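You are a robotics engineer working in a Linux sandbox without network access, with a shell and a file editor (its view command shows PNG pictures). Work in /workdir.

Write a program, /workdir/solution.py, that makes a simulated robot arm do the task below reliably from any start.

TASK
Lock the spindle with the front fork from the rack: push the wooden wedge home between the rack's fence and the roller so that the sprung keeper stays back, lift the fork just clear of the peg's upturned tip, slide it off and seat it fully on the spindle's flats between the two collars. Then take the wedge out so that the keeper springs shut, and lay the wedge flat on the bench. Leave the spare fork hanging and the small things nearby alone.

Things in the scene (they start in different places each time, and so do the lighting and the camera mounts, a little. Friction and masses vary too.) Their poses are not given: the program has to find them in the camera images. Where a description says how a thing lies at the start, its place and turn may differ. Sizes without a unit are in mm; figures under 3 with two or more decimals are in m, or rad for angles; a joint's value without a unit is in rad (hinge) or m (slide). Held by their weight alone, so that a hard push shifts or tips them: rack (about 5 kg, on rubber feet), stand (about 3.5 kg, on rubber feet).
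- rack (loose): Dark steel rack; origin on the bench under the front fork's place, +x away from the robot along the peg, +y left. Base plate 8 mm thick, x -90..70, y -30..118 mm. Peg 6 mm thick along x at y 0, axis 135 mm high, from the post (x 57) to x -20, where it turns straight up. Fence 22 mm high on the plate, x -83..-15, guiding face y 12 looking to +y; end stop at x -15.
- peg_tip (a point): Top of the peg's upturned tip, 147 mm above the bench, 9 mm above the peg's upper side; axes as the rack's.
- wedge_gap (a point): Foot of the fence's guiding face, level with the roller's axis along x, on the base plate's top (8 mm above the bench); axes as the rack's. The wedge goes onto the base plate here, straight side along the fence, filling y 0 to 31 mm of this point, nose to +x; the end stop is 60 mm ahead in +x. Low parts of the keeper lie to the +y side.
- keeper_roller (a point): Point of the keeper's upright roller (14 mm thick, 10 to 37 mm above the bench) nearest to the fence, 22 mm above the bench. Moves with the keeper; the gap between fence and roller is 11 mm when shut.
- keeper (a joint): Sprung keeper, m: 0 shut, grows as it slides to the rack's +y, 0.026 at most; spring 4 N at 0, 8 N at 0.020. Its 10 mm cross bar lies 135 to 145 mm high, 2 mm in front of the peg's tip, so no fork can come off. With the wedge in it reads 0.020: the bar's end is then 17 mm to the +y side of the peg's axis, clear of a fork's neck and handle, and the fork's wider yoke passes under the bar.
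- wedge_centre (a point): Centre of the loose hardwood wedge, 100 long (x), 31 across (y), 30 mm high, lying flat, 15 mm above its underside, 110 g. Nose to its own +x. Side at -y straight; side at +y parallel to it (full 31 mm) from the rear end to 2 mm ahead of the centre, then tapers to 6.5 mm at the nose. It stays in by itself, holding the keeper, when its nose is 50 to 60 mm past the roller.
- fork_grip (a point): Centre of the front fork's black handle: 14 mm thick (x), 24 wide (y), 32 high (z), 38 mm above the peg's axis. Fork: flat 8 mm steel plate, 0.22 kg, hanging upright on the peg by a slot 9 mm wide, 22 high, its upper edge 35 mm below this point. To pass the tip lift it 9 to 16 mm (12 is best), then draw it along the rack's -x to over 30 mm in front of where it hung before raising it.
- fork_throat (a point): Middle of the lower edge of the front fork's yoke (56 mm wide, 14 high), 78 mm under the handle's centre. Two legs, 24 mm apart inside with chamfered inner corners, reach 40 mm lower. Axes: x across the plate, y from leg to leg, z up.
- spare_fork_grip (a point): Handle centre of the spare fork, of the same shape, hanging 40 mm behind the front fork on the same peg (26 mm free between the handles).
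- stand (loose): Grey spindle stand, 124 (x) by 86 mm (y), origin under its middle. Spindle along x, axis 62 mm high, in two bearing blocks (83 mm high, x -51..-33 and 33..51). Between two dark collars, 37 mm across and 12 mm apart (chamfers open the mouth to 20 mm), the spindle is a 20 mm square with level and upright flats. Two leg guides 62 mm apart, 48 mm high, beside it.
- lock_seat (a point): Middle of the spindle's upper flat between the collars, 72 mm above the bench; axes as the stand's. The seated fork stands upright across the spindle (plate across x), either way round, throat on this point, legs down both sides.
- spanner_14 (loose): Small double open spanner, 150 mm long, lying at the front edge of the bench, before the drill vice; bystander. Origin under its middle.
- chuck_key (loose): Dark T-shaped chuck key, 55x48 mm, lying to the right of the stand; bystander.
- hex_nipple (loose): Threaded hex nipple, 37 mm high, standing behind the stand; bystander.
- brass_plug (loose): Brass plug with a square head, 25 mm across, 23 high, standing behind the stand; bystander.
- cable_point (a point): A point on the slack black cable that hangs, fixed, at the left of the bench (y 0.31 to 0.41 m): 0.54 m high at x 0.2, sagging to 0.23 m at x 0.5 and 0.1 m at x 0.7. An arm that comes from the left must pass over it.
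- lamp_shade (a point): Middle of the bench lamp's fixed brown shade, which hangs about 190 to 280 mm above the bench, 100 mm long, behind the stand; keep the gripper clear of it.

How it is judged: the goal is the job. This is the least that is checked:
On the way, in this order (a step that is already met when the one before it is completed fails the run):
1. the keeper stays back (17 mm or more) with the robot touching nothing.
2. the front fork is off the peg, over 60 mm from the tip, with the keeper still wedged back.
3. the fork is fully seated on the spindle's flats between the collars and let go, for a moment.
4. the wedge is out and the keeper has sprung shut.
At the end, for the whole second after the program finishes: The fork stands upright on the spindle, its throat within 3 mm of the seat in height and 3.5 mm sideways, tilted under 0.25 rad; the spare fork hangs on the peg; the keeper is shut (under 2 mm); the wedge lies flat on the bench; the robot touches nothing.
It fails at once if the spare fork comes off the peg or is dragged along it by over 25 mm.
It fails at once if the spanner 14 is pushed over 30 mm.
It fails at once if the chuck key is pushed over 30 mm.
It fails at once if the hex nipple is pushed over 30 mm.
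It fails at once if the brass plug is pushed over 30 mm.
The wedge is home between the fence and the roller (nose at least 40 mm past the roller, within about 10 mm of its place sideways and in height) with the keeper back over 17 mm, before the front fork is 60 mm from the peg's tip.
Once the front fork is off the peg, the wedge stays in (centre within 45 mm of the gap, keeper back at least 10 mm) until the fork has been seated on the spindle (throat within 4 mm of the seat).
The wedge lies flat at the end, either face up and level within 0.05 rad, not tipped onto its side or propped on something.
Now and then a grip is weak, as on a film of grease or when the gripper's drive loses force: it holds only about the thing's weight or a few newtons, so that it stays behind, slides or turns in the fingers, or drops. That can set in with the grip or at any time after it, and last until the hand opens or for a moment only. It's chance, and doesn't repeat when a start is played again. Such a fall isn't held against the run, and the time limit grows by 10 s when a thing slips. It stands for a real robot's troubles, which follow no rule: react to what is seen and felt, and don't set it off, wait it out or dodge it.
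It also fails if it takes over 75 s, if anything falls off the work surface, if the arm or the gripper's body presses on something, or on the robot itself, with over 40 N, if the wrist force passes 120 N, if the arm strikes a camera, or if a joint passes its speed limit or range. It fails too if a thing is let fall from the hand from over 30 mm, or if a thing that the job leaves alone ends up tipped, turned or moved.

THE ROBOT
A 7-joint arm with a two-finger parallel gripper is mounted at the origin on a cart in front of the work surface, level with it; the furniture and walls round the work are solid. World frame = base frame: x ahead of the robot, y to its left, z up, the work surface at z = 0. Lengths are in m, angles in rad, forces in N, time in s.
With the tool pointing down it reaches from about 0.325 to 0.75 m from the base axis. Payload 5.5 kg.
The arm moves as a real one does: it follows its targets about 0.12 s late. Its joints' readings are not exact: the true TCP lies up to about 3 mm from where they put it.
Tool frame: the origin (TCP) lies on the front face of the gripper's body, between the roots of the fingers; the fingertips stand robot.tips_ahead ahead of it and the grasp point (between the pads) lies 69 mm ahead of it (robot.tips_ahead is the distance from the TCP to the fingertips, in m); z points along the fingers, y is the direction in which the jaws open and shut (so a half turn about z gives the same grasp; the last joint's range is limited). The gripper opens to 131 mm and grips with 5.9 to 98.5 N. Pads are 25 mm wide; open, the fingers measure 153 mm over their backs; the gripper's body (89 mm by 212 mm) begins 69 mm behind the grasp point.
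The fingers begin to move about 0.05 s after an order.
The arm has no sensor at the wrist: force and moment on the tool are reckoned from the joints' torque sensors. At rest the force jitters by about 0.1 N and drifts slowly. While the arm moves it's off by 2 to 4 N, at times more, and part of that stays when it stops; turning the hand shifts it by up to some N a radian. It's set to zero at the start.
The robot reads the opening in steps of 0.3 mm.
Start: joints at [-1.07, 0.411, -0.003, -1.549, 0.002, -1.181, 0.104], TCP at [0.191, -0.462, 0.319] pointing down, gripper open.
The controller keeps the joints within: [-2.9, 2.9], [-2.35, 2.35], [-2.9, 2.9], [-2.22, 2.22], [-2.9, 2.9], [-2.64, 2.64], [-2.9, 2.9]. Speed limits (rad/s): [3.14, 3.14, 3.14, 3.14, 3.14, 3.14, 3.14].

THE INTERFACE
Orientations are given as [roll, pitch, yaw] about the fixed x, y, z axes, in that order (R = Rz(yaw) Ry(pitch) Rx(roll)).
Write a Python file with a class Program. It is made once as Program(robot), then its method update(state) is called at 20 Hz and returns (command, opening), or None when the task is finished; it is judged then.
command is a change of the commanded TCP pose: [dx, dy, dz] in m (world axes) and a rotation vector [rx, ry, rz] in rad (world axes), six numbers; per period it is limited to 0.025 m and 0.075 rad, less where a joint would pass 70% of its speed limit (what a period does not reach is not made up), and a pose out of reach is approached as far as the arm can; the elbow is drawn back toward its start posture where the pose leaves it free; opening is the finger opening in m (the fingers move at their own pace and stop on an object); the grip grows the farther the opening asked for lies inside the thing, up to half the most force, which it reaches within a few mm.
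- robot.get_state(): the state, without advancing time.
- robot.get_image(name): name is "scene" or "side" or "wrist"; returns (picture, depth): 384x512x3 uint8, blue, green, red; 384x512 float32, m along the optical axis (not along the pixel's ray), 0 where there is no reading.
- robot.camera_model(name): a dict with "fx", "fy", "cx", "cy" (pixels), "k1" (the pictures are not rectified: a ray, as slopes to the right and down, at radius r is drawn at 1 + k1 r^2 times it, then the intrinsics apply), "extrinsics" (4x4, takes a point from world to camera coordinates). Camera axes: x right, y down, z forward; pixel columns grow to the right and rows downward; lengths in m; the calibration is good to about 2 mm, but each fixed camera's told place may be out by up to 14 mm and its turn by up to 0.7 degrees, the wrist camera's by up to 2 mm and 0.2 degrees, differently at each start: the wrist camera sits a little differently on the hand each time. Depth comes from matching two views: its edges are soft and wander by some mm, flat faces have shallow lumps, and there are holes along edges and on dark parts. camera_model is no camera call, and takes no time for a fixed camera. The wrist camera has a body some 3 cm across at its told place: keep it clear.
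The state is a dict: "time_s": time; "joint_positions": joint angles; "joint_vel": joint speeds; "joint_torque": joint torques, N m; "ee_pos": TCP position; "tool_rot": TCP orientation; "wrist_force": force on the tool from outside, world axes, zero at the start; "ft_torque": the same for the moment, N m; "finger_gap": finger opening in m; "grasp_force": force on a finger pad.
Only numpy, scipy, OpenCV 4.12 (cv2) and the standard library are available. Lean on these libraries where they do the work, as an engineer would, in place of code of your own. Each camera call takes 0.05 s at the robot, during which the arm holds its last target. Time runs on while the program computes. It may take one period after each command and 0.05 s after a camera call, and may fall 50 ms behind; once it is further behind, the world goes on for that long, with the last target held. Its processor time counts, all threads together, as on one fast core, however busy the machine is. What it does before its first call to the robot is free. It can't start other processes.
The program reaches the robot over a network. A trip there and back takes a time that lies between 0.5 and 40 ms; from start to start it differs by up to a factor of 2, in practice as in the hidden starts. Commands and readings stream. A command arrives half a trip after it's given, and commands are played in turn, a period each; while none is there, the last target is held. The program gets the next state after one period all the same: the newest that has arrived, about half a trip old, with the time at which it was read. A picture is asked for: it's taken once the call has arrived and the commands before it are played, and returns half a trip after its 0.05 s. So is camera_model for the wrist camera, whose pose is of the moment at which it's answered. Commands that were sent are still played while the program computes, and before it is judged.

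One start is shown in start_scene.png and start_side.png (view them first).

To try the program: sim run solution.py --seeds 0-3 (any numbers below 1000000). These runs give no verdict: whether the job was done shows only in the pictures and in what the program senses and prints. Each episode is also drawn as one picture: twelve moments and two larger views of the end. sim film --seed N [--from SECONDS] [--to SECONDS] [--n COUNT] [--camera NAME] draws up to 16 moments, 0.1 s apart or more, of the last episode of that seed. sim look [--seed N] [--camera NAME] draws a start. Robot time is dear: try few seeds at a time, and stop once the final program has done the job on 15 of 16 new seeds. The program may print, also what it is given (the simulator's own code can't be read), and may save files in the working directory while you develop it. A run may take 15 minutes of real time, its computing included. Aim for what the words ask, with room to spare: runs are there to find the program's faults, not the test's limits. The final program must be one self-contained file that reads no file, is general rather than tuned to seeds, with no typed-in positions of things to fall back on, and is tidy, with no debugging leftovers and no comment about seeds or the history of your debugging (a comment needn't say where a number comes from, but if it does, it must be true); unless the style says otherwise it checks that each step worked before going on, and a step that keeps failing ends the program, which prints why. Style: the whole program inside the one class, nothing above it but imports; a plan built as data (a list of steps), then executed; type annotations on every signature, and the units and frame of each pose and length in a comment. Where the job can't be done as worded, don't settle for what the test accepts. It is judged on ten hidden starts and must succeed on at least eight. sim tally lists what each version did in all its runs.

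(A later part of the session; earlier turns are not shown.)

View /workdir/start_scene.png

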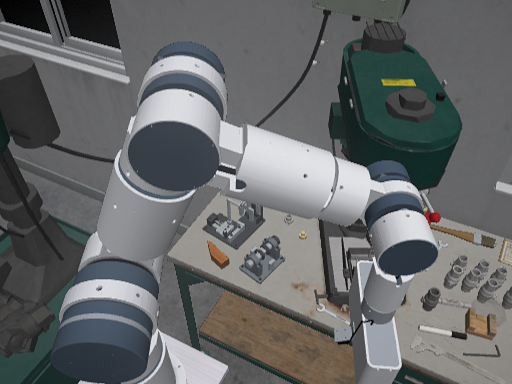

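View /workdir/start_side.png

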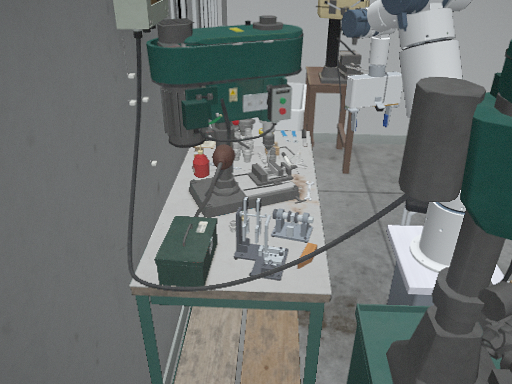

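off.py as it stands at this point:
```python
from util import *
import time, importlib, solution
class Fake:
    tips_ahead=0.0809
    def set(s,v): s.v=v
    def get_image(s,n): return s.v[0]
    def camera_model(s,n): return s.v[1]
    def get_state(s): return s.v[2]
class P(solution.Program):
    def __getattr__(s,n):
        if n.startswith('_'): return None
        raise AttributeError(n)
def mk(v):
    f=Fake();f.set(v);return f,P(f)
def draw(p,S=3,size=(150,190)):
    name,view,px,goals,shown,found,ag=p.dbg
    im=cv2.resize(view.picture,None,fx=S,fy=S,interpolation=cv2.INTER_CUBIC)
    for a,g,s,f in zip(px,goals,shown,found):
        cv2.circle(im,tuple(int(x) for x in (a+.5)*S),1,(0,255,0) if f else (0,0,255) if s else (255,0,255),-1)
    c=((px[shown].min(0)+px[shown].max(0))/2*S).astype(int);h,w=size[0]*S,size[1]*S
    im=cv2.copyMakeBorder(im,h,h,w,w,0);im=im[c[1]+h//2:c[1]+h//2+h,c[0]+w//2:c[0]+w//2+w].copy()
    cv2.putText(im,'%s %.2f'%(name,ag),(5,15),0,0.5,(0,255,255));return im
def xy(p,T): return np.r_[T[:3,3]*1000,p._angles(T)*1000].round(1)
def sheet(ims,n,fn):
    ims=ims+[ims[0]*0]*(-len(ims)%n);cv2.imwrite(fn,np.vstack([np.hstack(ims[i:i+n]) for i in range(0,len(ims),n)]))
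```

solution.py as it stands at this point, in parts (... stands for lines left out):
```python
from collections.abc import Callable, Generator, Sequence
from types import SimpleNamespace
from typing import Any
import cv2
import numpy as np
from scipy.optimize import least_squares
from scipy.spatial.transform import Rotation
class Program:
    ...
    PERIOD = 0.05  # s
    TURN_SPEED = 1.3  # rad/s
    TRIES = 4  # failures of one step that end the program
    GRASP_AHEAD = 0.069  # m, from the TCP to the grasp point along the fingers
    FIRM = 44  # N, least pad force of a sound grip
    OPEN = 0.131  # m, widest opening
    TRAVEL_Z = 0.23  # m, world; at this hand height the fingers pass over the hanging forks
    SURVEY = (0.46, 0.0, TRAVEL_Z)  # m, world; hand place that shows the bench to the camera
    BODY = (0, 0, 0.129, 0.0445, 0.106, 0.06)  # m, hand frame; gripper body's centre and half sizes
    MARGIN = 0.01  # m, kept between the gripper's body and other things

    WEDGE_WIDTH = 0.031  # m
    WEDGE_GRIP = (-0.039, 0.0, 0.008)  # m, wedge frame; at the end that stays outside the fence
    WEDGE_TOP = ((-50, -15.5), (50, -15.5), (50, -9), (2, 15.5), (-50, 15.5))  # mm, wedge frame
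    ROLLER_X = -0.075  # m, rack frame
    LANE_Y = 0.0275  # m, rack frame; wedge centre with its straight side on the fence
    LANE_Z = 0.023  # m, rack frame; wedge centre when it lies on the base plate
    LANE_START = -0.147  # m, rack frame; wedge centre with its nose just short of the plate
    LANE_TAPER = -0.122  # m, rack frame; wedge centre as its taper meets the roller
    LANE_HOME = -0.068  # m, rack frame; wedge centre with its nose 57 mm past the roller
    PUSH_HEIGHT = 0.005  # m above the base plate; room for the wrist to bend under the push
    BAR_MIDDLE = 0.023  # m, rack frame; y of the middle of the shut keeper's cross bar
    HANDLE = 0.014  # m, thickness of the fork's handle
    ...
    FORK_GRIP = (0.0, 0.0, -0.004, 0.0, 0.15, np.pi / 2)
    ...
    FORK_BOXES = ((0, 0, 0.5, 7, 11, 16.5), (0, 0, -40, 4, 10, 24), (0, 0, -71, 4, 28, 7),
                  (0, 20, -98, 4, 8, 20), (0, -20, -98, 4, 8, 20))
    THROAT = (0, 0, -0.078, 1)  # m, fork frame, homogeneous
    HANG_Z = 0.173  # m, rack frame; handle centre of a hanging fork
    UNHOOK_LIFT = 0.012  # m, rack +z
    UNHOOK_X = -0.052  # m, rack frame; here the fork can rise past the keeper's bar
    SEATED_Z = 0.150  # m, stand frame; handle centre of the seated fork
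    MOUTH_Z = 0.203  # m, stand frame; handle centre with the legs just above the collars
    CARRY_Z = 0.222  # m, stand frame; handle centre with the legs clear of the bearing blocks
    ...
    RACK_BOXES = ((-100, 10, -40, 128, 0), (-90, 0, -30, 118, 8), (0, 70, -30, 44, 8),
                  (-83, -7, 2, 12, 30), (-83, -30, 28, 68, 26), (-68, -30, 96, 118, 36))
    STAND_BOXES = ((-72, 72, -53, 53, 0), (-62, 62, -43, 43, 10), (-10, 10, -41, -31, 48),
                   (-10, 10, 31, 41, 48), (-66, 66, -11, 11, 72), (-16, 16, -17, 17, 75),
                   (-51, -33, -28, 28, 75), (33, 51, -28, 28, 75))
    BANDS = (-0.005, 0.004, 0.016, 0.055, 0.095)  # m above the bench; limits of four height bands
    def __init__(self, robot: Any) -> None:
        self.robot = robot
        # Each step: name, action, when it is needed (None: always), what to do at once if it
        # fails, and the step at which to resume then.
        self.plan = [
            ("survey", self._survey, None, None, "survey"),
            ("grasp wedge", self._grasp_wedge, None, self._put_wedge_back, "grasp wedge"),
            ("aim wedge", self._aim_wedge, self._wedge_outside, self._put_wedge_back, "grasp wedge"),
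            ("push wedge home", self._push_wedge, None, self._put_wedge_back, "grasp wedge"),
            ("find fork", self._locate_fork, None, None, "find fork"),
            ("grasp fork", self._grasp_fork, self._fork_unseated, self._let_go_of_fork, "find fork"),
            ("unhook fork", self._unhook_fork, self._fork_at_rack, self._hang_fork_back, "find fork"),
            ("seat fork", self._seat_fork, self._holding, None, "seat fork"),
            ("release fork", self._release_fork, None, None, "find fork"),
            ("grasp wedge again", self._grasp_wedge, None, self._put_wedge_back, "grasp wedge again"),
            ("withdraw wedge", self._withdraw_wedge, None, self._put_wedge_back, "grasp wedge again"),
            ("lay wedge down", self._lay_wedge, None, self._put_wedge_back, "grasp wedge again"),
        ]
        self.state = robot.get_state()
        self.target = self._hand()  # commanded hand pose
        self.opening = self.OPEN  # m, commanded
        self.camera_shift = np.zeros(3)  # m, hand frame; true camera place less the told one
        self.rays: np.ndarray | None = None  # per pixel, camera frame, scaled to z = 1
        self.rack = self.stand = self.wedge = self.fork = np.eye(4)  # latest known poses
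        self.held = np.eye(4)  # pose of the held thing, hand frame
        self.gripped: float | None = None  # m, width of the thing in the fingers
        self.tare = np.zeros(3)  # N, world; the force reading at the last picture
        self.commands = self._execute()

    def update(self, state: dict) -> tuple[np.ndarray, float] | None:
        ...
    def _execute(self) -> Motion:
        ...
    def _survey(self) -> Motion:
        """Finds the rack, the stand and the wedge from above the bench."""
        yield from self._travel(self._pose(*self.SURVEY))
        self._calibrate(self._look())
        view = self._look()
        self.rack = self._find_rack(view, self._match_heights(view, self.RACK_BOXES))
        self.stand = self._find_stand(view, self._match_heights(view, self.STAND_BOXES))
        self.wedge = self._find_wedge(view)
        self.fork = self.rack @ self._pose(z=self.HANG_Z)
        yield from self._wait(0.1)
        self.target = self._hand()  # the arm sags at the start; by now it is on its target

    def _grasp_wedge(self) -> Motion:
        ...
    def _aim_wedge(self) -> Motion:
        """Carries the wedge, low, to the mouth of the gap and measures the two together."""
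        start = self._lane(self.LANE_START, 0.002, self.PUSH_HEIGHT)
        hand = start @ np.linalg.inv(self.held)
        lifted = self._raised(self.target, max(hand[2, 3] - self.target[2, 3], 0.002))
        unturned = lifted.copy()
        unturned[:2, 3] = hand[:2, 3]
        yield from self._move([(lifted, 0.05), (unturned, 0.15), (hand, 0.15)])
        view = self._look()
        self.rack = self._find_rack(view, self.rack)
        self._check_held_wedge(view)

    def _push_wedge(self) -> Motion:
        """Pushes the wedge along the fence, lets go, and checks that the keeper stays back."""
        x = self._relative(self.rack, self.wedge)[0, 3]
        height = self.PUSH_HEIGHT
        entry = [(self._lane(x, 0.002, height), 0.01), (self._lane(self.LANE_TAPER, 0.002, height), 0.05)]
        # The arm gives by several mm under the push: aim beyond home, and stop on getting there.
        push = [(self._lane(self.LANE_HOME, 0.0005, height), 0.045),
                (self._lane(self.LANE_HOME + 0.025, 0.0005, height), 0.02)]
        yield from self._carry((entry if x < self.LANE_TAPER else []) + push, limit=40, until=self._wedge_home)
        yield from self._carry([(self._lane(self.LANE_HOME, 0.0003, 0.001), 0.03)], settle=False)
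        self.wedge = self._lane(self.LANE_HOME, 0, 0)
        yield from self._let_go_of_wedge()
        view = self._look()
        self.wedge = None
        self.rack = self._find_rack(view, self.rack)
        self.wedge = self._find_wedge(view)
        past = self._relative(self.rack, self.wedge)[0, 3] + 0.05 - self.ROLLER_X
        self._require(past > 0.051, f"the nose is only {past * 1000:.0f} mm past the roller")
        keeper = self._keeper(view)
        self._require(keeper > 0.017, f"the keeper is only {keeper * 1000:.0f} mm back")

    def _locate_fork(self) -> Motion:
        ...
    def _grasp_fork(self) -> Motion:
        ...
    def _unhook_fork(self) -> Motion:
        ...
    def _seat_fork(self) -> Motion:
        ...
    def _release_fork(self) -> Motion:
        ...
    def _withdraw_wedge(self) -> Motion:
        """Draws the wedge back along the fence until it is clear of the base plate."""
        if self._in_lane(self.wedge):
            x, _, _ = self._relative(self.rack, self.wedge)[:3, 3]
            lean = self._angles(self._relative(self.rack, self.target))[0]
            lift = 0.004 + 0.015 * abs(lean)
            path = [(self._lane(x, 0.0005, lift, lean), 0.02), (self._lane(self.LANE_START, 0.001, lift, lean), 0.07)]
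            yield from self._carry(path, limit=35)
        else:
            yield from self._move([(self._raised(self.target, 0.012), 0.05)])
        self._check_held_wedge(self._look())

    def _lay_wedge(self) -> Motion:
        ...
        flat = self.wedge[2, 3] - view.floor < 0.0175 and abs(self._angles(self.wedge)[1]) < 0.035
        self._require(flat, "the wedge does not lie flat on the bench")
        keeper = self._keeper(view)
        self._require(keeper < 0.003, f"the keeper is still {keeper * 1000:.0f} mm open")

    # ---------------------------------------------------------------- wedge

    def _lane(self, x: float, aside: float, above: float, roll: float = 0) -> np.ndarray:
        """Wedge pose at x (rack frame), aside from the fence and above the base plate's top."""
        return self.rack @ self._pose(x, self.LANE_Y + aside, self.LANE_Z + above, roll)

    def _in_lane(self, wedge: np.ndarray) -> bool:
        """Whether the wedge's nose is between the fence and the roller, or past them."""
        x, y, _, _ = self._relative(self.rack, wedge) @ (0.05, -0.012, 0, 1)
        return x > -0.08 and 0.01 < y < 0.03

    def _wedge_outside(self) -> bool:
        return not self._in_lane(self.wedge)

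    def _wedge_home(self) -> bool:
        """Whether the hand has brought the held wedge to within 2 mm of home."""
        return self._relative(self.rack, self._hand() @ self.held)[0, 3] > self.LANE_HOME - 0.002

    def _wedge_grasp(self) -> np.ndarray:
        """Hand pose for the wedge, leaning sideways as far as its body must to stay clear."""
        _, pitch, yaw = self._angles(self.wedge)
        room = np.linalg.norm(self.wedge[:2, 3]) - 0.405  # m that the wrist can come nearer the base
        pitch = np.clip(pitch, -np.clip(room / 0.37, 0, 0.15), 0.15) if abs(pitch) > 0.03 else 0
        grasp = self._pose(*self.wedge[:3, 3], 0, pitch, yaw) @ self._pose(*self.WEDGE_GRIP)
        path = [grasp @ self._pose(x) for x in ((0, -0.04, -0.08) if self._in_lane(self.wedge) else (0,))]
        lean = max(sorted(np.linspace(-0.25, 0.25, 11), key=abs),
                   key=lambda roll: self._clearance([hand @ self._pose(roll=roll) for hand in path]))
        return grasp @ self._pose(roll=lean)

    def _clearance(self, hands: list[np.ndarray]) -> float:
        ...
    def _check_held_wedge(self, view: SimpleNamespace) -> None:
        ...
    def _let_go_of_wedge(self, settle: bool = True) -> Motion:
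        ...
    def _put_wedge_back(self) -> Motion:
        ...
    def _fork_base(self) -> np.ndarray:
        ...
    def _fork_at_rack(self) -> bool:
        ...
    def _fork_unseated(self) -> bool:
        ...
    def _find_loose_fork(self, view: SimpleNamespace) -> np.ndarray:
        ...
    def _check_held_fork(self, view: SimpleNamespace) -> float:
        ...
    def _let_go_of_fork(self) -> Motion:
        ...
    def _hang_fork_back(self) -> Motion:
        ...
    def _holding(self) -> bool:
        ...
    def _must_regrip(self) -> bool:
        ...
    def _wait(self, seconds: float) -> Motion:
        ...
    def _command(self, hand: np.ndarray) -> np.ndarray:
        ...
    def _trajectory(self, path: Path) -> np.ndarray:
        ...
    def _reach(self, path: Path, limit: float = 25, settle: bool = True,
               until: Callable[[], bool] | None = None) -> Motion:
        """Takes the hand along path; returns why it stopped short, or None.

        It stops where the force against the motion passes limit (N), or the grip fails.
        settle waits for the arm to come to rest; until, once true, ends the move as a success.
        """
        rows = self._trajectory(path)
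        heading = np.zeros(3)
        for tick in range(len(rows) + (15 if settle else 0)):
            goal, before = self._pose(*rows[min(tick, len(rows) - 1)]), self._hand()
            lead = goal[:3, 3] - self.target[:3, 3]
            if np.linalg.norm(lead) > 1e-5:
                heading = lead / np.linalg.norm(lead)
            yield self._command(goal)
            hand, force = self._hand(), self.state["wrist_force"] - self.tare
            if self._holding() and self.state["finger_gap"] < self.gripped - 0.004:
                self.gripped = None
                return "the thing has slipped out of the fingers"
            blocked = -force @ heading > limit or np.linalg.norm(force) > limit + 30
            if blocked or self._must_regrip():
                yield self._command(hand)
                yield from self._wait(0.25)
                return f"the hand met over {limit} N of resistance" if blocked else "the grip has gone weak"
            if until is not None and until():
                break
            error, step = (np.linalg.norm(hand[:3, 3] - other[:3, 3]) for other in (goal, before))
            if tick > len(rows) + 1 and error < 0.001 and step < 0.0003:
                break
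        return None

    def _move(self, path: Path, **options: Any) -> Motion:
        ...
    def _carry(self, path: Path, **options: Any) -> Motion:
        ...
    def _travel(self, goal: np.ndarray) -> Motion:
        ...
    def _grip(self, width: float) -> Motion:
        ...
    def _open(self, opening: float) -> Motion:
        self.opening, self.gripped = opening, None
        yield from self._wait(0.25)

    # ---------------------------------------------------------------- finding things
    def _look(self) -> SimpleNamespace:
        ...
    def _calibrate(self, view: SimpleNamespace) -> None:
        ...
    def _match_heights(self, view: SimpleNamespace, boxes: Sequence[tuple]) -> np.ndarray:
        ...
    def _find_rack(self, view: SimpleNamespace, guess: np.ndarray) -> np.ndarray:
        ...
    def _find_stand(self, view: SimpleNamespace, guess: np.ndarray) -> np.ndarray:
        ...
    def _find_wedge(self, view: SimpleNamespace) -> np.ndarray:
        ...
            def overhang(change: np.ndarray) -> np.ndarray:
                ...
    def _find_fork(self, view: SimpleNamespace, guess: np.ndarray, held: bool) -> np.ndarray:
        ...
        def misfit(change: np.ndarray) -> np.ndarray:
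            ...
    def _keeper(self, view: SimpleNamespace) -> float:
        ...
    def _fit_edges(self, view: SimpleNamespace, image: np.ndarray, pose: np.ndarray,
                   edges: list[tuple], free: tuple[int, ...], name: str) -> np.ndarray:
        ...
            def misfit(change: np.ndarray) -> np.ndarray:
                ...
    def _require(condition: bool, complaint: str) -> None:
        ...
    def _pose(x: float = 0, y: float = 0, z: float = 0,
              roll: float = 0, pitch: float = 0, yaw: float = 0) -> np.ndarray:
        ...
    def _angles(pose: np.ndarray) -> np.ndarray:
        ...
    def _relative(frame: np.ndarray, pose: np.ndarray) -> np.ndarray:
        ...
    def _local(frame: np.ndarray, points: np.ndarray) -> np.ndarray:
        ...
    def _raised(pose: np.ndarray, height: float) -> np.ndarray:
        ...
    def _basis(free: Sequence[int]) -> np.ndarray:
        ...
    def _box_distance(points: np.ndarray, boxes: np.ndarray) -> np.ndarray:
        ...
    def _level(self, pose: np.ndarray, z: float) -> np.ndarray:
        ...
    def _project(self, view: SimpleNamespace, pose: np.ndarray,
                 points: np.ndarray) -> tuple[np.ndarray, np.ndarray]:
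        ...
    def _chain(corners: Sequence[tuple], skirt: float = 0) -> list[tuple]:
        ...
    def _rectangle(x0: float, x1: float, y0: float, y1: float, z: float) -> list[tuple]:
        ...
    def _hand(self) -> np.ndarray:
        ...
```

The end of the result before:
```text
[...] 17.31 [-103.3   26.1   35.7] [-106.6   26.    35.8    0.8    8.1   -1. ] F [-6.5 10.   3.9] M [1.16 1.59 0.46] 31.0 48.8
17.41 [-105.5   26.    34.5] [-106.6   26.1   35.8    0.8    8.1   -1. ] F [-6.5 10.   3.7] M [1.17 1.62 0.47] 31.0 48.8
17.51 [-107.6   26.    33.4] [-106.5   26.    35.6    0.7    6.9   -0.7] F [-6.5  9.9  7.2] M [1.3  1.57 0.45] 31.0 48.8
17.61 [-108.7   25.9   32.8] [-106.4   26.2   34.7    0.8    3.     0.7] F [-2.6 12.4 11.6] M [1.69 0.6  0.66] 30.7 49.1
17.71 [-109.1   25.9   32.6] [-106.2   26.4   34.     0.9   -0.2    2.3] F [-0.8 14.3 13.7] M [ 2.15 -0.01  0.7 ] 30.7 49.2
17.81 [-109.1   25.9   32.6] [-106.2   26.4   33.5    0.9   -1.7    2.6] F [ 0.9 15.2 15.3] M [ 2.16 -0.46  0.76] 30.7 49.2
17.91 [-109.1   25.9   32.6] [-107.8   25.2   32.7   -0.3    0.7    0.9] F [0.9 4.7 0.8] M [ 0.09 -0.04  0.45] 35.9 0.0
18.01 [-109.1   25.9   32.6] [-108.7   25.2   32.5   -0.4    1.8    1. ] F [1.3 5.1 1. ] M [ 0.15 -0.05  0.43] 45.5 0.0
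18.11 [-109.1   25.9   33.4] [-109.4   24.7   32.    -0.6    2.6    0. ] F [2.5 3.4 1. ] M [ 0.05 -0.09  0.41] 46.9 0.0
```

```bash
cd /workdir; cat > chk.py <<'E'
from off import *
import sys
for fn in sorted(glob.glob('d/r_*'))[-int(sys.argv[1]):]:
    d=pickle.load(open(fn,'rb'));V=d['views'];f,p=mk(V[1]);p.camera_shift=V[1][3]['shift'];v=p._look();w=p._find_wedge(v)
    px=p._project(v,w,np.array([[x,y,.015] for x in np.arange(-.04,0,.003) for y in np.arange(-.011,.012,.003)]))[0].round().astype(int)
    hsv=cv2.cvtColor(v.picture,cv2.COLOR_BGR2HSV)[px[:,1],px[:,0]]
    sp=[]
    for X in V:
        if X[3]['step'] in('find fork','unhook fork','grasp fork'):
            f.set(X);v=p._look()
            try: T=p._find_fork(v,X[3]['rack']@p._pose(0.043,0,0.173),False);sp.append(xy(p,p._relative(X[3]['rack'],T))[0])
            except RuntimeError: sp.append(None)
    fk=[X[3]['fork'] for X in V if X[3]['step']=='unhook fork'][:1]
    md=9;mr=9;q4=0
    for s,T,op,st in d['log']:
        p.state=s;H=p._hand();q4=min(q4,s['joint_positions'][3])
        if fk and st=='push wedge home':
            c=(H@[.0811,-.0079,.1705,1])[:3];md=min(md,p._box_distance(p._local(fk[0],c[None]),np.array([[0,0,.0005,.007,.012,.0165]]))[0])
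    print(fn[-10:],'hsv',hsv.min(0),hsv.max(0),'spare x',[None if x is None else float(x) for x in sp],'front',xy(p,p._relative(V[-1][3]['rack'],fk[0]))[0] if fk else None,'cam gap %.1f q4 %.2f'%(md*1000,q4))
E
python3 chk.py 18
```

```text
395529.pkl hsv [ 13 177 194] [ 14 184 219] spare x [41.7, None] front -0.4 cam gap 23.0 q4 -1.94
395570.pkl hsv [ 13 177 165] [ 14 184 185] spare x [41.0, 47.0] front 1.6 cam gap 22.3 q4 -2.08
395575.pkl hsv [ 15 184 182] [ 15 190 211] spare x [41.1, None, 40.9, None] front -3.1 cam gap 19.7 q4 -2.00
395625.pkl hsv [ 12 172 177] [ 12 181 200] spare x [40.8, None] front -1.7 cam gap 21.0 q4 -2.08
572589.pkl hsv [ 13 178 181] [ 15 184 215] spare x [40.8, None] front 0.9 cam gap 24.0 q4 -2.05
572595.pkl hsv [ 14 183 184] [ 15 189 213] spare x [39.4, None] front -3.7 cam gap 19.7 q4 -1.99
572630.pkl hsv [ 14 185 191] [ 14 191 219] spare x [40.5, 40.8, None] front -3.1 cam gap 19.6 q4 -2.07
572693.pkl hsv [ 13 191 179] [ 14 197 202] spare x [41.1, None] front -2.2 cam gap 21.8 q4 -1.92
607292.pkl hsv [ 13 168 188] [ 14 176 202] spare x [39.7, None] front 0.3 cam gap 22.8 q4 -2.07
608627.pkl hsv [ 13 184 179] [ 14 191 201] spare x [40.4, None] front -0.5 cam gap 22.6 q4 -2.03
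612055.pkl hsv [ 14 187 179] [ 15 193 201] spare x [42.4, None] front -3.3 cam gap 20.6 q4 -2.07
613291.pkl hsv [ 13 191 168] [ 14 197 188] spare x [41.4, None] front -1.5 cam gap 20.2 q4 -2.05
726232.pkl hsv [ 13 184 179] [ 14 191 201] spare x [40.4, 40.4, None] front -3.1 cam gap 20.0 q4 -2.03
726253.pkl hsv [ 13 168 188] [ 14 176 202] spare x [40.1, None] front 0.2 cam gap 21.0 q4 -2.07
726315.pkl hsv [ 14 183 184] [ 15 189 213] spare x [39.3, 38.8, None] front -3.2 cam gap 19.6 q4 -1.99
796606.pkl hsv [ 12 172 177] [ 12 181 200] spare x [40.9, None, 40.6] front -1.5 cam gap 22.6 q4 -2.20
843852.pkl hsv [ 14 187 179] [ 15 193 201] spare x [41.7, None] front -3.2 cam gap 20.1 q4 -2.07
890574.pkl hsv [ 13 191 179] [ 14 197 202] spare x [41.2, 40.9, None, 40.5, None] front -2.5 cam gap 18.6 q4 -1.93
```

```bash
cd /workdir; python3 - <<'E'
s=open('solution.py').read()
def rep(a,b):
    global s
    assert s.count(a)==1,a
    s=s.replace(a,b)
def between(a,b,new):
    global s
    i=s.index(a);j=s.index(b,i);s=s[:i]+new+s[j:]
s=''.join(l for l in s.splitlines(True) if '#DBG' not in l)
between("    WEDGE_GRIP =","    WEDGE_TOP","""    # m, wedge frame; at the end that stays outside the fence
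    WEDGE_GRIP = (-0.040, 0.0, 0.009)
    LEAN_BACK = 0.06  # rad; the hand's pitch on the wedge, which keeps the camera off the forks
""")
between("        start = self._lane(self.LANE_START, 0.002","        view = self._look()",'''        hand = self._lane(self.LANE_START, 0.002, self.PUSH_HEIGHT) @ np.linalg.inv(self.held)
        if self._in_lane(self.wedge):
            path = self._way_out()
        else:
            lifted = self._raised(self.target, max(hand[2, 3] - self.target[2, 3], 0.002))
            unturned = lifted.copy()
            unturned[:2, 3] = hand[:2, 3]
            path = [(lifted, 0.05), (unturned, 0.15)]
        yield from self._move(path + [(hand, 0.1)], limit=30)
''')
between("        if self._in_lane(self.wedge):\n            x, _, _","        self._check_held_wedge(self._look())",'''        yield from self._move(self._way_out(), limit=35)
''')
between("    def _lane(","    def _in_lane",'''    def _lane(self, x: float, aside: float, above: float) -> np.ndarray:
        """Wedge pose at x (rack frame), aside from the fence and above the base plate's top."""
        return self.rack @ self._pose(x, self.LANE_Y + aside, self.LANE_Z + above)

    def _way_out(self) -> Path:
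        """Hand path that lifts the gripped wedge a little and draws it back off the base plate."""
        lean = self._angles(self._relative(self.rack, self.target))[0]
        lifted = self._raised(self.target, 0.004 + 0.015 * abs(lean))
        back = min(self.LANE_START - self._relative(self.rack, self.wedge)[0, 3], 0)
        return [(lifted, 0.02), (self._pose(*self.rack[:3, :3] @ (back, 0.001, 0)) @ lifted, 0.07)]

''')
between("    def _wedge_outside","    def _wedge_home",'''    def _wedge_astray(self) -> bool:
        """Whether the wedge is anywhere but straight and level in the gap."""
        _, pitch, yaw = self._angles(self._relative(self.rack, self.wedge))
        return not (self._in_lane(self.wedge) and abs(pitch) < 0.04 and abs(yaw) < 0.05)

''')
rep("self._wedge_outside","self._wedge_astray")
between("        room = np.linalg","        path = [grasp",'''        room = np.linalg.norm(self.wedge[:2, 3]) - 0.43  # m by which the wrist can near the base
        pitch = np.clip(pitch, -np.clip(room / 0.37, 0, 0.12), 0.06) if abs(pitch) > 0.03 else 0
        grasp = self._pose(*self.wedge[:3, 3], 0, pitch, yaw) @ self._pose(*self.WEDGE_GRIP, 0, -self.LEAN_BACK)
''')
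rep('''        past = self._relative(self.rack, self.wedge)[0, 3] + 0.05 - self.ROLLER_X
''','''        x, _, z = self._relative(self.rack, self.wedge)[:3, 3]
        past = x + 0.05 - self.ROLLER_X
        self._require(z < self.LANE_Z + 0.006, "the wedge has ridden up in the gap")
''')
rep("        yield from self._wait(0.25)\n\n    # ---","        yield from self._wait(0.25)\n        self.tare = self.state[\"wrist_force\"]\n\n    # ---")
rep("the force reading at the last picture","force reading at the last picture or release")
open('solution.py','w').write(s)
E
cat -n solution.py; awk 'length>110' solution.py | wc -l
```

```text
     1	from collections.abc import Callable, Generator, Sequence
     2	from types import SimpleNamespace
     3	from typing import Any
     4	
     5	import cv2
     6	import numpy as np
     7	from scipy.optimize import least_squares
     8	from scipy.spatial.transform import Rotation
     9	
    10	
    11	class Program:
    12	    """Wedges the keeper back, seats the front fork on the spindle, and lays the wedge down.
    13	
    14	    Units: m, rad, N and s, except where a comment says mm or px. A pose is a 4x4 matrix, in
    15	    the world frame as the joint readings give it unless another frame is named.
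    16	    Frames: rack and stand as in the task; wedge at its centre, nose to +x; fork at its
    17	    handle's centre, x across the plate, z up; hand at the grasp point, x toward the wrist
    18	    camera, y along the jaws' travel, z toward the wrist (unturned, it points straight down).
    19	    """
    20	
    21	    Motion = Generator[np.ndarray, None, Any]  # yields one six-number command per period
    22	    Path = list[tuple[np.ndarray, float]]  # poses to pass, each with the speed (m/s) toward it
    23	
    24	    PERIOD = 0.05  # s
    25	    TURN_SPEED = 1.3  # rad/s
    26	    TRIES = 4  # failures of one step that end the program
    27	    GRASP_AHEAD = 0.069  # m, from the TCP to the grasp point along the fingers
    28	    FIRM = 44  # N, least pad force of a sound grip
    29	    OPEN = 0.131  # m, widest opening
    30	    TRAVEL_Z = 0.23  # m, world; at this hand height the fingers pass over the hanging forks
    31	    SURVEY = (0.46, 0.0, TRAVEL_Z)  # m, world; hand place that shows the bench to the camera
    32	    BODY = (0, 0, 0.129, 0.0445, 0.106, 0.06)  # m, hand frame; gripper body's centre and half sizes
    33	    MARGIN = 0.01  # m, kept between the gripper's body and other things
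    34	
    35	    WEDGE_WIDTH = 0.031  # m
    36	    # m, wedge frame; at the end that stays outside the fence
    37	    WEDGE_GRIP = (-0.040, 0.0, 0.009)
    38	    LEAN_BACK = 0.06  # rad; the hand's pitch on the wedge, which keeps the camera off the forks
    39	    WEDGE_TOP = ((-50, -15.5), (50, -15.5), (50, -9), (2, 15.5), (-50, 15.5))  # mm, wedge frame
    40	    ROLLER_X = -0.075  # m, rack frame
    41	    LANE_Y = 0.0275  # m, rack frame; wedge centre with its straight side on the fence
    42	    LANE_Z = 0.023  # m, rack frame; wedge centre when it lies on the base plate
    43	    LANE_START = -0.147  # m, rack frame; wedge centre with its nose just short of the plate
    44	    LANE_TAPER = -0.122  # m, rack frame; wedge centre as its taper meets the roller
    45	    LANE_HOME = -0.068  # m, rack frame; wedge centre with its nose 57 mm past the roller
    46	    PUSH_HEIGHT = 0.005  # m above the base plate; room for the wrist to bend under the push
    47	    BAR_MIDDLE = 0.023  # m, rack frame; y of the middle of the shut keeper's cross bar
    48	
    49	    HANDLE = 0.014  # m, thickness of the fork's handle
    50	    # m and rad, fork frame; the gripper's long side along x and leaning left, away from the drill
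    51	    FORK_GRIP = (0.0, 0.0, -0.004, 0.0, 0.15, np.pi / 2)
    52	    # mm, fork frame; centres and half sizes of the handle, the neck, the yoke and the legs
    53	    FORK_BOXES = ((0, 0, 0.5, 7, 11, 16.5), (0, 0, -40, 4, 10, 24), (0, 0, -71, 4, 28, 7),
    54	                  (0, 20, -98, 4, 8, 20), (0, -20, -98, 4, 8, 20))
    55	    THROAT = (0, 0, -0.078, 1)  # m, fork frame, homogeneous
    56	    HANG_Z = 0.173  # m, rack frame; handle centre of a hanging fork
    57	    UNHOOK_LIFT = 0.012  # m, rack +z
    58	    UNHOOK_X = -0.052  # m, rack frame; here the fork can rise past the keeper's bar
    59	    SEATED_Z = 0.150  # m, stand frame; handle centre of the seated fork
    60	    MOUTH_Z = 0.203  # m, stand frame; handle centre with the legs just above the collars
    61	    CARRY_Z = 0.222  # m, stand frame; handle centre with the legs clear of the bearing blocks
    62	
    63	    # Seen from above, as (x0, x1, y0, y1, height) in mm in the thing's frame; later boxes on top.
    64	    RACK_BOXES = ((-100, 10, -40, 128, 0), (-90, 0, -30, 118, 8), (0, 70, -30, 44, 8),
    65	                  (-83, -7, 2, 12, 30), (-83, -30, 28, 68, 26), (-68, -30, 96, 118, 36))
    66	    STAND_BOXES = ((-72, 72, -53, 53, 0), (-62, 62, -43, 43, 10), (-10, 10, -41, -31, 48),
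    67	                   (-10, 10, 31, 41, 48), (-66, 66, -11, 11, 72), (-16, 16, -17, 17, 75),
    68	                   (-51, -33, -28, 28, 75), (33, 51, -28, 28, 75))
    69	    BANDS = (-0.005, 0.004, 0.016, 0.055, 0.095)  # m above the bench; limits of four height bands
    70	
    71	    def __init__(self, robot: Any) -> None:
    72	        self.robot = robot
    73	        # Each step: name, action, when it is needed (None: always), what to do at once if it
    74	        # fails, and the step at which to resume then.
    75	        self.plan = [
    76	            ("survey", self._survey, None, None, "survey"),
    77	            ("grasp wedge", self._grasp_wedge, None, self._put_wedge_back, "grasp wedge"),
    78	            ("aim wedge", self._aim_wedge, self._wedge_astray, self._put_wedge_back, "grasp wedge"),
    79	            ("push wedge home", self._push_wedge, None, self._put_wedge_back, "grasp wedge"),
    80	            ("find fork", self._locate_fork, None, None, "find fork"),
    81	            ("grasp fork", self._grasp_fork, self._fork_unseated, self._let_go_of_fork, "find fork"),
    82	            ("unhook fork", self._unhook_fork, self._fork_at_rack, self._hang_fork_back, "find fork"),
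    83	            ("seat fork", self._seat_fork, self._holding, None, "seat fork"),
    84	            ("release fork", self._release_fork, None, None, "find fork"),
    85	            ("grasp wedge again", self._grasp_wedge, None, self._put_wedge_back, "grasp wedge again"),
    86	            ("withdraw wedge", self._withdraw_wedge, None, self._put_wedge_back, "grasp wedge again"),
    87	            ("lay wedge down", self._lay_wedge, None, self._put_wedge_back, "grasp wedge again"),
    88	        ]
    89	        self.state = robot.get_state()
    90	        self.target = self._hand()  # commanded hand pose
    91	        self.opening = self.OPEN  # m, commanded
    92	        self.camera_shift = np.zeros(3)  # m, hand frame; true camera place less the told one
    93	        self.rays: np.ndarray | None = None  # per pixel, camera frame, scaled to z = 1
    94	        self.rack = self.stand = self.wedge = self.fork = np.eye(4)  # latest known poses
    95	        self.held = np.eye(4)  # pose of the held thing, hand frame
    96	        self.gripped: float | None = None  # m, width of the thing in the fingers
    97	        self.tare = np.zeros(3)  # N, world; force reading at the last picture or release
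    98	        self.commands = self._execute()
    99	
   100	    def update(self, state: dict) -> tuple[np.ndarray, float] | None:
   101	        self.state = state
   102	        command = next(self.commands, None)
   103	        return None if command is None else (command, self.opening)
   104	
   105	    def _execute(self) -> Motion:
   106	        """Runs the plan; a step fails by raising RuntimeError."""
   107	        names = [name for name, *_ in self.plan]
   108	        failures = dict.fromkeys(names, 0)
   109	        index = 0
   110	        while index < len(self.plan):
   111	            name, action, needed, recovery, fallback = self.plan[index]
   112	            try:
   113	                if needed is None or needed():
   114	                    yield from action()
   115	                index += 1
   116	            except RuntimeError as error:
   117	                failures[name] += 1
   118	                print(f"{self.state['time_s']:.1f} s: '{name}' failed: {error}")
   119	                if recovery is not None:
   120	                    yield from recovery()
   121	                if failures[name] >= self.TRIES:
   122	                    print(f"Giving up: '{name}' failed {self.TRIES} times.")
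   123	                    return
   124	                index = names.index(fallback)
   125	        print(f"Done after {self.state['time_s']:.1f} s.")
   126	
   127	    # ---------------------------------------------------------------- steps
   128	
   129	    def _survey(self) -> Motion:
   130	        """Finds the rack, the stand and the wedge from above the bench."""
   131	        yield from self._travel(self._pose(*self.SURVEY))
   132	        self._calibrate(self._look())
   133	        view = self._look()
   134	        self.rack = self._find_rack(view, self._match_heights(view, self.RACK_BOXES))
   135	        self.stand = self._find_stand(view, self._match_heights(view, self.STAND_BOXES))
   136	        self.wedge = self._find_wedge(view)
   137	        self.fork = self.rack @ self._pose(z=self.HANG_Z)
   138	        yield from self._wait(0.1)
   139	        self.target = self._hand()  # the arm sags at the start; by now it is on its target
   140	
   141	    def _grasp_wedge(self) -> Motion:
   142	        """Grips the wedge's rear end, wherever it lies."""
   143	        if self.wedge is None:
   144	            yield from self._travel(self._pose(*self.SURVEY))
   145	            self.wedge = self._find_wedge(self._look())
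   146	        self.opening = self.WEDGE_WIDTH + 0.018
   147	        yield from self._travel(self._raised(self._wedge_grasp(), 0.04))
   148	        self.wedge = None
   149	        self.wedge = self._find_wedge(self._look())
   150	        grasp = self._wedge_grasp()
   151	        yield from self._move([(self._raised(grasp, 0.03), 0.06), (grasp, 0.08)])
   152	        yield from self._grip(self.WEDGE_WIDTH)
   153	        wedge = self._relative(self._hand(), self.wedge)
   154	        self.held = self._pose(wedge[0, 3], 0, wedge[2, 3], pitch=self._angles(wedge)[1])
   155	
   156	    def _aim_wedge(self) -> Motion:
   157	        """Carries the wedge, low, to the mouth of the gap and measures the two together."""
   158	        hand = self._lane(self.LANE_START, 0.002, self.PUSH_HEIGHT) @ np.linalg.inv(self.held)
   159	        if self._in_lane(self.wedge):
   160	            path = self._way_out()
   161	        else:
   162	            lifted = self._raised(self.target, max(hand[2, 3] - self.target[2, 3], 0.002))
   163	            unturned = lifted.copy()
   164	            unturned[:2, 3] = hand[:2, 3]
   165	            path = [(lifted, 0.05), (unturned, 0.15)]
   166	        yield from self._move(path + [(hand, 0.1)], limit=30)
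   167	        view = self._look()
   168	        self.rack = self._find_rack(view, self.rack)
   169	        self._check_held_wedge(view)
   170	
   171	    def _push_wedge(self) -> Motion:
   172	        """Pushes the wedge along the fence, lets go, and checks that the keeper stays back."""
   173	        x = self._relative(self.rack, self.wedge)[0, 3]
   174	        height = self.PUSH_HEIGHT
   175	        entry = [(self._lane(x, 0.002, height), 0.01), (self._lane(self.LANE_TAPER, 0.002, height), 0.05)]
   176	        # The arm gives by several mm under the push: aim beyond home, and stop on getting there.
   177	        push = [(self._lane(self.LANE_HOME, 0.0005, height), 0.045),
   178	                (self._lane(self.LANE_HOME + 0.025, 0.0005, height), 0.02)]
   179	        yield from self._carry((entry if x < self.LANE_TAPER else []) + push, limit=40, until=self._wedge_home)
   180	        yield from self._carry([(self._lane(self.LANE_HOME, 0.0003, 0.001), 0.03)], settle=False)
   181	        self.wedge = self._lane(self.LANE_HOME, 0, 0)
   182	        yield from self._let_go_of_wedge()
   183	        view = self._look()
   184	        self.wedge = None
   185	        self.rack = self._find_rack(view, self.rack)
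   186	        self.wedge = self._find_wedge(view)
   187	        x, _, z = self._relative(self.rack, self.wedge)[:3, 3]
   188	        past = x + 0.05 - self.ROLLER_X
   189	        self._require(z < self.LANE_Z + 0.006, "the wedge has ridden up in the gap")
   190	        self._require(past > 0.051, f"the nose is only {past * 1000:.0f} mm past the roller")
   191	        keeper = self._keeper(view)
   192	        self._require(keeper > 0.017, f"the keeper is only {keeper * 1000:.0f} mm back")
   193	
   194	    def _locate_fork(self) -> Motion:
   195	        """Finds the front fork on the peg or, if it has been taken there, on the spindle."""
   196	        self.opening = self.HANDLE + 0.014
   197	        yield from self._travel(self._fork_base() @ self._pose(z=self.TRAVEL_Z) @ self._pose(*self.FORK_GRIP))
   198	        view = self._look()
   199	        if self._fork_at_rack():
   200	            self.rack = self._find_rack(view, self.rack)
   201	        self.fork = self._find_loose_fork(view)
   202	
   203	    def _grasp_fork(self) -> Motion:
   204	        """Grips the fork's handle by its broad faces."""
   205	        grasp = self.fork @ self._pose(*self.FORK_GRIP)
   206	        yield from self._move([(self._raised(grasp, 0.04), 0.04), (grasp, 0.07)], limit=12)
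   207	        yield from self._grip(self.HANDLE)
   208	        self.held = np.linalg.inv(self._pose(*self.FORK_GRIP))
   209	
   210	    def _unhook_fork(self) -> Motion:
   211	        """Lifts the fork just clear of the peg's tip and draws it off toward the robot."""
   212	        x, y, z = self._relative(self.rack, self.fork)[:3, 3]
   213	        z += self.UNHOOK_LIFT
   214	        yield from self._carry([(self.rack @ self._pose(x, y, z), 0.03)], limit=14)
   215	        slip = self._check_held_fork(self._look())
   216	        self._require(slip < 0.002, f"the fork slid {slip * 1000:.0f} mm in the fingers")
   217	        off = self.rack @ self._pose(self.UNHOOK_X, y, z)
   218	        yield from self._carry([(off, 0.06)], limit=12, settle=False)
   219	
   220	    def _seat_fork(self) -> Motion:
   221	        """Carries the fork to the stand and lowers it between the collars."""
   222	        above = self.fork = self.stand @ self._pose(z=self.CARRY_Z)
   223	        fork = self.target @ self.held
   224	        yield from self._carry([(self._raised(fork, above[2, 3] - fork[2, 3]), 0.12), (above, 0.25)])
   225	        view = self._look()
   226	        self._check_held_fork(view)
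   227	        self.stand = self._find_stand(view, self.stand)
   228	        yield from self._carry([(self.stand @ self._pose(z=self.MOUTH_Z), 0.05)], limit=12)
   229	        seat = self.stand @ self._pose(z=self.SEATED_Z) @ np.linalg.inv(self.held)
   230	        yield from self._reach([(self._raised(seat, 0.004), 0.06), (seat, 0.02)], limit=10)
   231	        self._check_held_fork(self._look())
   232	        self._require(not self._fork_unseated(), "the fork has stopped short of the spindle's flat")
   233	
   234	    def _release_fork(self) -> Motion:
   235	        """Lets go, and checks that the fork stands seated by itself."""
< truncated lines 236-523 >
...s = np.full(cells.max(axis=0) + half + 1, -1, np.float32)
   524	        np.maximum.at(heights, tuple(cells.T), points[:, 2].astype(np.float32))
   525	        bands = np.arange(1, len(self.BANDS))
   526	        seen = (np.digitize(heights, self.BANDS)[..., None] == bands).astype(np.float32)
   527	        model = np.full((2 * half + 1,) * 2, -1.0)
   528	        for *extent, height in boxes:
   529	            x0, x1, y0, y1 = np.rint(np.array(extent) / 1000 / cell).astype(int) + half
   530	            model[x0:x1 + 1, y0:y1 + 1] = height / 1000
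   531	        template = (np.digitize(model, self.BANDS)[..., None] == bands).astype(np.float32)
   532	        template /= np.maximum(template.sum(axis=(0, 1)), 1)
   533	        best, pose = 0.0, np.eye(4)
   534	        for yaw in np.linspace(-0.6, 0.6, 21):
   535	            turn = cv2.getRotationMatrix2D((half, half), np.degrees(yaw), 1)
   536	            scores = cv2.matchTemplate(seen, cv2.warpAffine(template, turn, model.shape), cv2.TM_CCORR)
   537	            _, score, _, (column, row) = cv2.minMaxLoc(scores)
   538	            if score > best:
   539	                x, y = corner + (np.array([row, column]) + half) * cell
   540	                best, pose = score, self._pose(x, y, view.floor, yaw=yaw)
   541	        return pose
   542	
   543	    def _find_rack(self, view: SimpleNamespace, guess: np.ndarray) -> np.ndarray:
   544	        """The rack's pose from its dark base plate's outline and its bright fence."""
   545	        plate = [(69, -29.3, 8), (-89.3, -29.3, 8), (-89.3, 117.3, 8), (-0.7, 117.3, 8), (-0.7, 50, 8)]  # mm
   546	        fence = [(-15, 12, 30), (-83, 12, 30), (-83, 2, 30), (-15, 2, 30)]  # mm
   547	        edges = self._chain(plate, skirt=8) + self._chain(fence)
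   548	        return self._fit_edges(view, view.grey, self._level(guess, view.floor), edges, (0, 1, 5), "rack")
   549	
   550	    def _find_stand(self, view: SimpleNamespace, guess: np.ndarray) -> np.ndarray:
   551	        """The stand's pose from its base's outline, its leg guides and the spindle's flat."""
   552	        edges = (self._chain(self._rectangle(-62, 62, -43, 43, 10)[::-1], skirt=10)  # mm
   553	                 + self._chain([(-10, 31, 48), (10, 31, 48)]) + self._chain([(10, -31, 48), (-10, -31, 48)])
   554	                 + 3 * self._chain(self._rectangle(-6, 6, -10, 10, 72)))
   555	        return self._fit_edges(view, view.grey, self._level(guess, view.floor), edges, (0, 1, 5), "stand")
   556	
   557	    def _find_wedge(self, view: SimpleNamespace) -> np.ndarray:
   558	        """The wedge's pose, lying or held, from the plane and the outline of its orange top."""
   559	        orange = cv2.inRange(cv2.cvtColor(view.picture, cv2.COLOR_BGR2HSV), (5, 90, 50), (19, 255, 255))
   560	        height = view.points[..., 2] - view.floor
   561	        points = view.points[(cv2.erode(orange, np.ones((3, 3))) > 0) & (height > 0.012) & (height < 0.1)]
   562	        self._require(len(points) > 200, "the wedge is not in view")
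   563	        points = points[::len(points) // 1000 + 1].astype(float)
   564	        points = points[np.linalg.norm(points - np.median(points, axis=0), axis=1) < 0.08]
   565	        terms = np.c_[points[:, :2] - points[:, :2].mean(axis=0), np.ones(len(points))]
   566	        plane = least_squares(lambda p: terms @ p - points[:, 2], [0, 0, np.percentile(points[:, 2], 70)],
   567	                              loss="cauchy", f_scale=0.001, x_scale=[10, 10, 1])
   568	        top = points[np.abs(plane.fun) < 0.0025]
   569	        centre = top.mean(axis=0)
   570	        along = np.linalg.svd(top - centre, full_matrices=False)[2][0]
   571	        up = np.array([-plane.x[0], -plane.x[1], 1])
   572	        up /= np.linalg.norm(up)
   573	        outline = np.array(self.WEDGE_TOP) / 1000
   574	        sides = np.roll(outline, -1, axis=0) - outline
   575	        outward = sides[:, ::-1] * (1, -1) / np.linalg.norm(sides, axis=1, keepdims=True)
   576	        fits = []
   577	        for nose in (along, -along):
   578	            rough = np.eye(4)
   579	            rough[:3, :3] = Rotation.align_vectors([up, nose], np.eye(3)[[2, 0]], [np.inf, 1])[0].as_matrix()
   580	            rough[:3, 3] = centre - 0.015 * up
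   581	
   582	            def overhang(change: np.ndarray) -> np.ndarray:
   583	                flat = self._local(rough @ self._pose(*change[:2], yaw=change[2]), top)[:, :2]
   584	                return np.maximum((flat @ outward.T - (outline * outward).sum(axis=1)).max(axis=1) + 0.002, 0)
   585	
   586	            fit = least_squares(overhang, [0.009, 0.002, 0.0], x_scale=[1, 1, 30], max_nfev=15)
   587	            fits.append((fit.cost, rough @ self._pose(*fit.x[:2], yaw=fit.x[2])))
   588	        guess = min(fits, key=lambda fit: fit[0])[1]
   589	        edges = self._chain([(x, y, 15) for x, y in self.WEDGE_TOP + self.WEDGE_TOP[:1]])
   590	        return self._fit_edges(view, view.warmth, guess, edges, (0, 1, 5), "wedge")
   591	
   592	    def _find_fork(self, view: SimpleNamespace, guess: np.ndarray, held: bool) -> np.ndarray:
   593	        """The pose of a fork that is about upright near guess, from its shape and its bright tops."""
   594	        points = view.points[np.linalg.norm(view.points - (guess @ (0, 0, -0.04, 1))[:3], axis=2) < 0.1]
   595	        x, y, z = self._local(view.hand, points).T
   596	        points = points[(held & (np.abs(y) < 0.005)) | (np.abs(x) > 0.025) | (z < -0.019)]  # not the fingers
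   597	        x, y, z = self._local(guess, points).T
   598	        near = (np.abs(x) < (0.005 if held else 0.025)) & (np.abs(y) < 0.025) & (z > -0.015) & (z < 0.04)
   599	        self._require(near.sum() > 50, "the fork is not where it should be")
   600	        top = near & (z > np.percentile(z[near], 95) - 0.004)
   601	        pose = guess @ self._pose(0 if held else np.median(x[top]), np.median(y[top]), np.median(z[top]) - 0.017)
   602	        boxes = np.array(self.FORK_BOXES) / 1000
   603	        points = points[self._box_distance(self._local(pose, points), boxes) < 0.012]
   604	        points = points[::len(points) // 800 + 1]
   605	        basis = self._basis((1, 2, 3) if held else (0, 1, 2, 3, 4))
   606	
   607	        def misfit(change: np.ndarray) -> np.ndarray:
   608	            gaps = self._box_distance(self._local(pose @ self._pose(*basis @ change), points), boxes)
   609	            return np.r_[1000 * gaps, 0.3 * change]
   610	
   611	        fit = least_squares(misfit, np.zeros(basis.shape[1]), loss="cauchy", max_nfev=20)
   612	        pose = pose @ self._pose(*basis @ fit.x)
   613	        shoulder = np.array([(4, 12, -64), (4, 28, -64), (-4, 28, -64), (-4, 12, -64)])  # mm
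   614	        edges = (self._chain(self._rectangle(-4, 4, -10, 10, 17))
   615	                 + self._chain(shoulder) + self._chain(shoulder * (-1, -1, 1)))
   616	        return self._fit_edges(view, view.grey, pose, edges, (0, 1, 3) if held else (0, 1, 3, 4), "fork")
   617	
   618	    def _keeper(self, view: SimpleNamespace) -> float:
   619	        """How far the keeper is back, from the middle of its cross bar."""
   620	        x, y, z = self._local(self.rack, view.points.reshape(-1, 3)).T
   621	        bar = y[(np.abs(x + 0.03) < 0.004) & (np.abs(z - 0.142) < 0.006) & (np.abs(y - 0.035) < 0.05)]
   622	        self._require(bar.size > 30, "the keeper's bar is not in view")
   623	        return float(np.percentile(bar, [2, 98]).mean()) - self.BAR_MIDDLE
   624	
   625	    def _fit_edges(self, view: SimpleNamespace, image: np.ndarray, pose: np.ndarray,
   626	                   edges: list[tuple], free: tuple[int, ...], name: str) -> np.ndarray:
   627	        """Refines a pose until the model's edges lie on the steps in the image.
   628	
   629	        free picks the changes allowed out of (x, y, z, roll, pitch, yaw), in the thing's frame.
   630	        """
   631	        eye = self._local(pose, view.camera[:3, 3])
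   632	        samples, tangents = [], []
   633	        for start, end, skirt in edges:
   634	            length = np.linalg.norm(end - start)
   635	            tangent = (end - start) / length
   636	            if np.cross(tangent, eye - start)[2] > 0:
   637	                start = start - (0, 0, skirt)
   638	            for distance in np.linspace(0.0015, length - 0.0015, max(3, int(length / 0.002))):
   639	                samples.append(start + distance * tangent)
   640	                tangents.append(tangent)
   641	        samples, tangents = np.array(samples), np.array(tangents)
   642	        basis = self._basis(free)
   643	        for reach in (5, 3, 2):  # px, searched to each side of an edge
   644	            pixels, depths = self._project(view, pose, samples)
   645	            along = self._project(view, pose, samples + 0.001 * tangents)[0] - pixels
   646	            normals = along[:, ::-1] * (1, -1) / np.linalg.norm(along, axis=1, keepdims=True)
   647	            column, row = np.rint(pixels).astype(int).T
   648	            rows, columns = image.shape
   649	            shown = (column > reach) & (column < columns - reach) & (row > reach) & (row < rows - reach)
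   650	            shown[shown] = view.nearest[row[shown], column[shown]] > depths[shown] - 0.02
   651	            offsets = np.arange(-reach - 1, reach + 1.1, 0.25)
   652	            grid = (pixels[:, None] + offsets[:, None] * normals[:, None]).astype(np.float32)
   653	            profiles = cv2.remap(image, grid, None, cv2.INTER_CUBIC, borderMode=cv2.BORDER_REPLICATE)
   654	            steps = profiles[:, 8:] - profiles[:, :-8]
   655	            peaks = steps.argmax(axis=1)
   656	            found = shown & (steps.max(axis=1) > 0.02) & (peaks > 0) & (peaks < steps.shape[1] - 1)
   657	            self._require(found.sum() >= 10, f"the {name} cannot be made out")
   658	            goals = pixels + offsets[4 + peaks, None] * normals
   659	
   660	            def misfit(change: np.ndarray) -> np.ndarray:
   661	                bleed = change[-1]  # px, by which all bright areas look too small
   662	                moved = self._project(view, pose @ self._pose(*basis @ change[:-1]), samples[found])[0]
   663	                gaps = ((moved - goals[found]) * normals[found]).sum(axis=1) + bleed
   664	                return np.r_[gaps, 0.05 * change[:-1], bleed]
   665	
   666	            fit = least_squares(misfit, np.zeros(len(free) + 1), loss="cauchy", f_scale=reach / 3, xtol=1e-3)
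   667	            pose = pose @ self._pose(*basis @ fit.x[:-1])
   668	        agreed = np.sum(np.abs(fit.fun[:found.sum()]) < 1) / shown.sum()
   669	        self._require(agreed > 0.4, f"only {agreed:.0%} of the {name}'s edges fit the picture")
   670	        return pose
   671	
   672	    # ---------------------------------------------------------------- geometry
   673	
   674	    @staticmethod
   675	    def _require(condition: bool, complaint: str) -> None:
   676	        if not condition:
   677	            raise RuntimeError(complaint)
   678	
   679	    @staticmethod
   680	    def _pose(x: float = 0, y: float = 0, z: float = 0,
   681	              roll: float = 0, pitch: float = 0, yaw: float = 0) -> np.ndarray:
   682	        pose = np.eye(4)
   683	        pose[:3, :3] = Rotation.from_euler("xyz", (roll, pitch, yaw)).as_matrix()
   684	        pose[:3, 3] = x, y, z
   685	        return pose
   686	
   687	    @staticmethod
   688	    def _angles(pose: np.ndarray) -> np.ndarray:
   689	        """Roll, pitch and yaw of a pose."""
   690	        return Rotation.from_matrix(pose[:3, :3]).as_euler("xyz")
   691	
   692	    @staticmethod
   693	    def _relative(frame: np.ndarray, pose: np.ndarray) -> np.ndarray:
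   694	        """A world pose expressed in the given frame."""
   695	        return np.linalg.inv(frame) @ pose
   696	
   697	    @staticmethod
   698	    def _local(frame: np.ndarray, points: np.ndarray) -> np.ndarray:
   699	        """World points expressed in the given frame."""
   700	        return (points - frame[:3, 3]) @ frame[:3, :3]
   701	
   702	    @staticmethod
   703	    def _raised(pose: np.ndarray, height: float) -> np.ndarray:
   704	        """The pose moved along the world's z."""
   705	        pose = pose.copy()
   706	        pose[2, 3] += height
   707	        return pose
   708	
   709	    @staticmethod
   710	    def _basis(free: Sequence[int]) -> np.ndarray:
   711	        """Takes a fit's unknowns (mm, or 0.02 rad) to (x, y, z, roll, pitch, yaw) in m and rad."""
   712	        return np.diag([0.001] * 3 + [0.02] * 3)[:, list(free)]
   713	
   714	    @staticmethod
   715	    def _box_distance(points: np.ndarray, boxes: np.ndarray) -> np.ndarray:
   716	        """Signed distance of each point from the nearest box (rows of centre and half sizes)."""
   717	        excess = np.abs(points[:, None] - boxes[:, :3]) - boxes[:, 3:]
   718	        return (np.linalg.norm(np.maximum(excess, 0), axis=2) + np.minimum(excess.max(axis=2), 0)).min(axis=1)
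   719	
   720	    def _level(self, pose: np.ndarray, z: float) -> np.ndarray:
   721	        """The same place and heading, level, at world height z."""
   722	        return self._pose(pose[0, 3], pose[1, 3], z, yaw=self._angles(pose)[2])
   723	
   724	    def _project(self, view: SimpleNamespace, pose: np.ndarray,
   725	                 points: np.ndarray) -> tuple[np.ndarray, np.ndarray]:
   726	        """Pixels (column, row) and depths of points given in the frame of pose."""
   727	        seen = self._local(self._relative(pose, view.camera), points)
   728	        slopes, lens = seen[:, :2] / seen[:, 2:], view.lens
   729	        slopes = slopes * (1 + lens["k1"] * (slopes ** 2).sum(axis=1, keepdims=True))
   730	        return slopes * (lens["fx"], lens["fy"]) + (lens["cx"], lens["cy"]), seen[:, 2]
   731	
   732	    @staticmethod
   733	    def _chain(corners: Sequence[tuple], skirt: float = 0) -> list[tuple]:
   734	        """Edges (m) along corners (mm), with the brighter side to the left as seen from above.
   735	
   736	        skirt (mm) is the height of a dark side under the edge: where that side faces the
   737	        camera, the outline runs along its foot.
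   738	        """
   739	        points = np.array(corners, float) / 1000
   740	        return [(start, end, skirt / 1000) for start, end in zip(points, points[1:])]
   741	
   742	    @staticmethod
   743	    def _rectangle(x0: float, x1: float, y0: float, y1: float, z: float) -> list[tuple]:
   744	        """Corners of a level rectangle, anticlockwise and closed, in the unit given."""
   745	        return [(x0, y0, z), (x1, y0, z), (x1, y1, z), (x0, y1, z), (x0, y0, z)]
   746	
   747	    def _hand(self) -> np.ndarray:
   748	        """The hand's measured pose."""
   749	        tool = self._pose(*self.state["ee_pos"], *self.state["tool_rot"])
   750	        return tool @ self._pose(z=self.GRASP_AHEAD, roll=np.pi)
6
```

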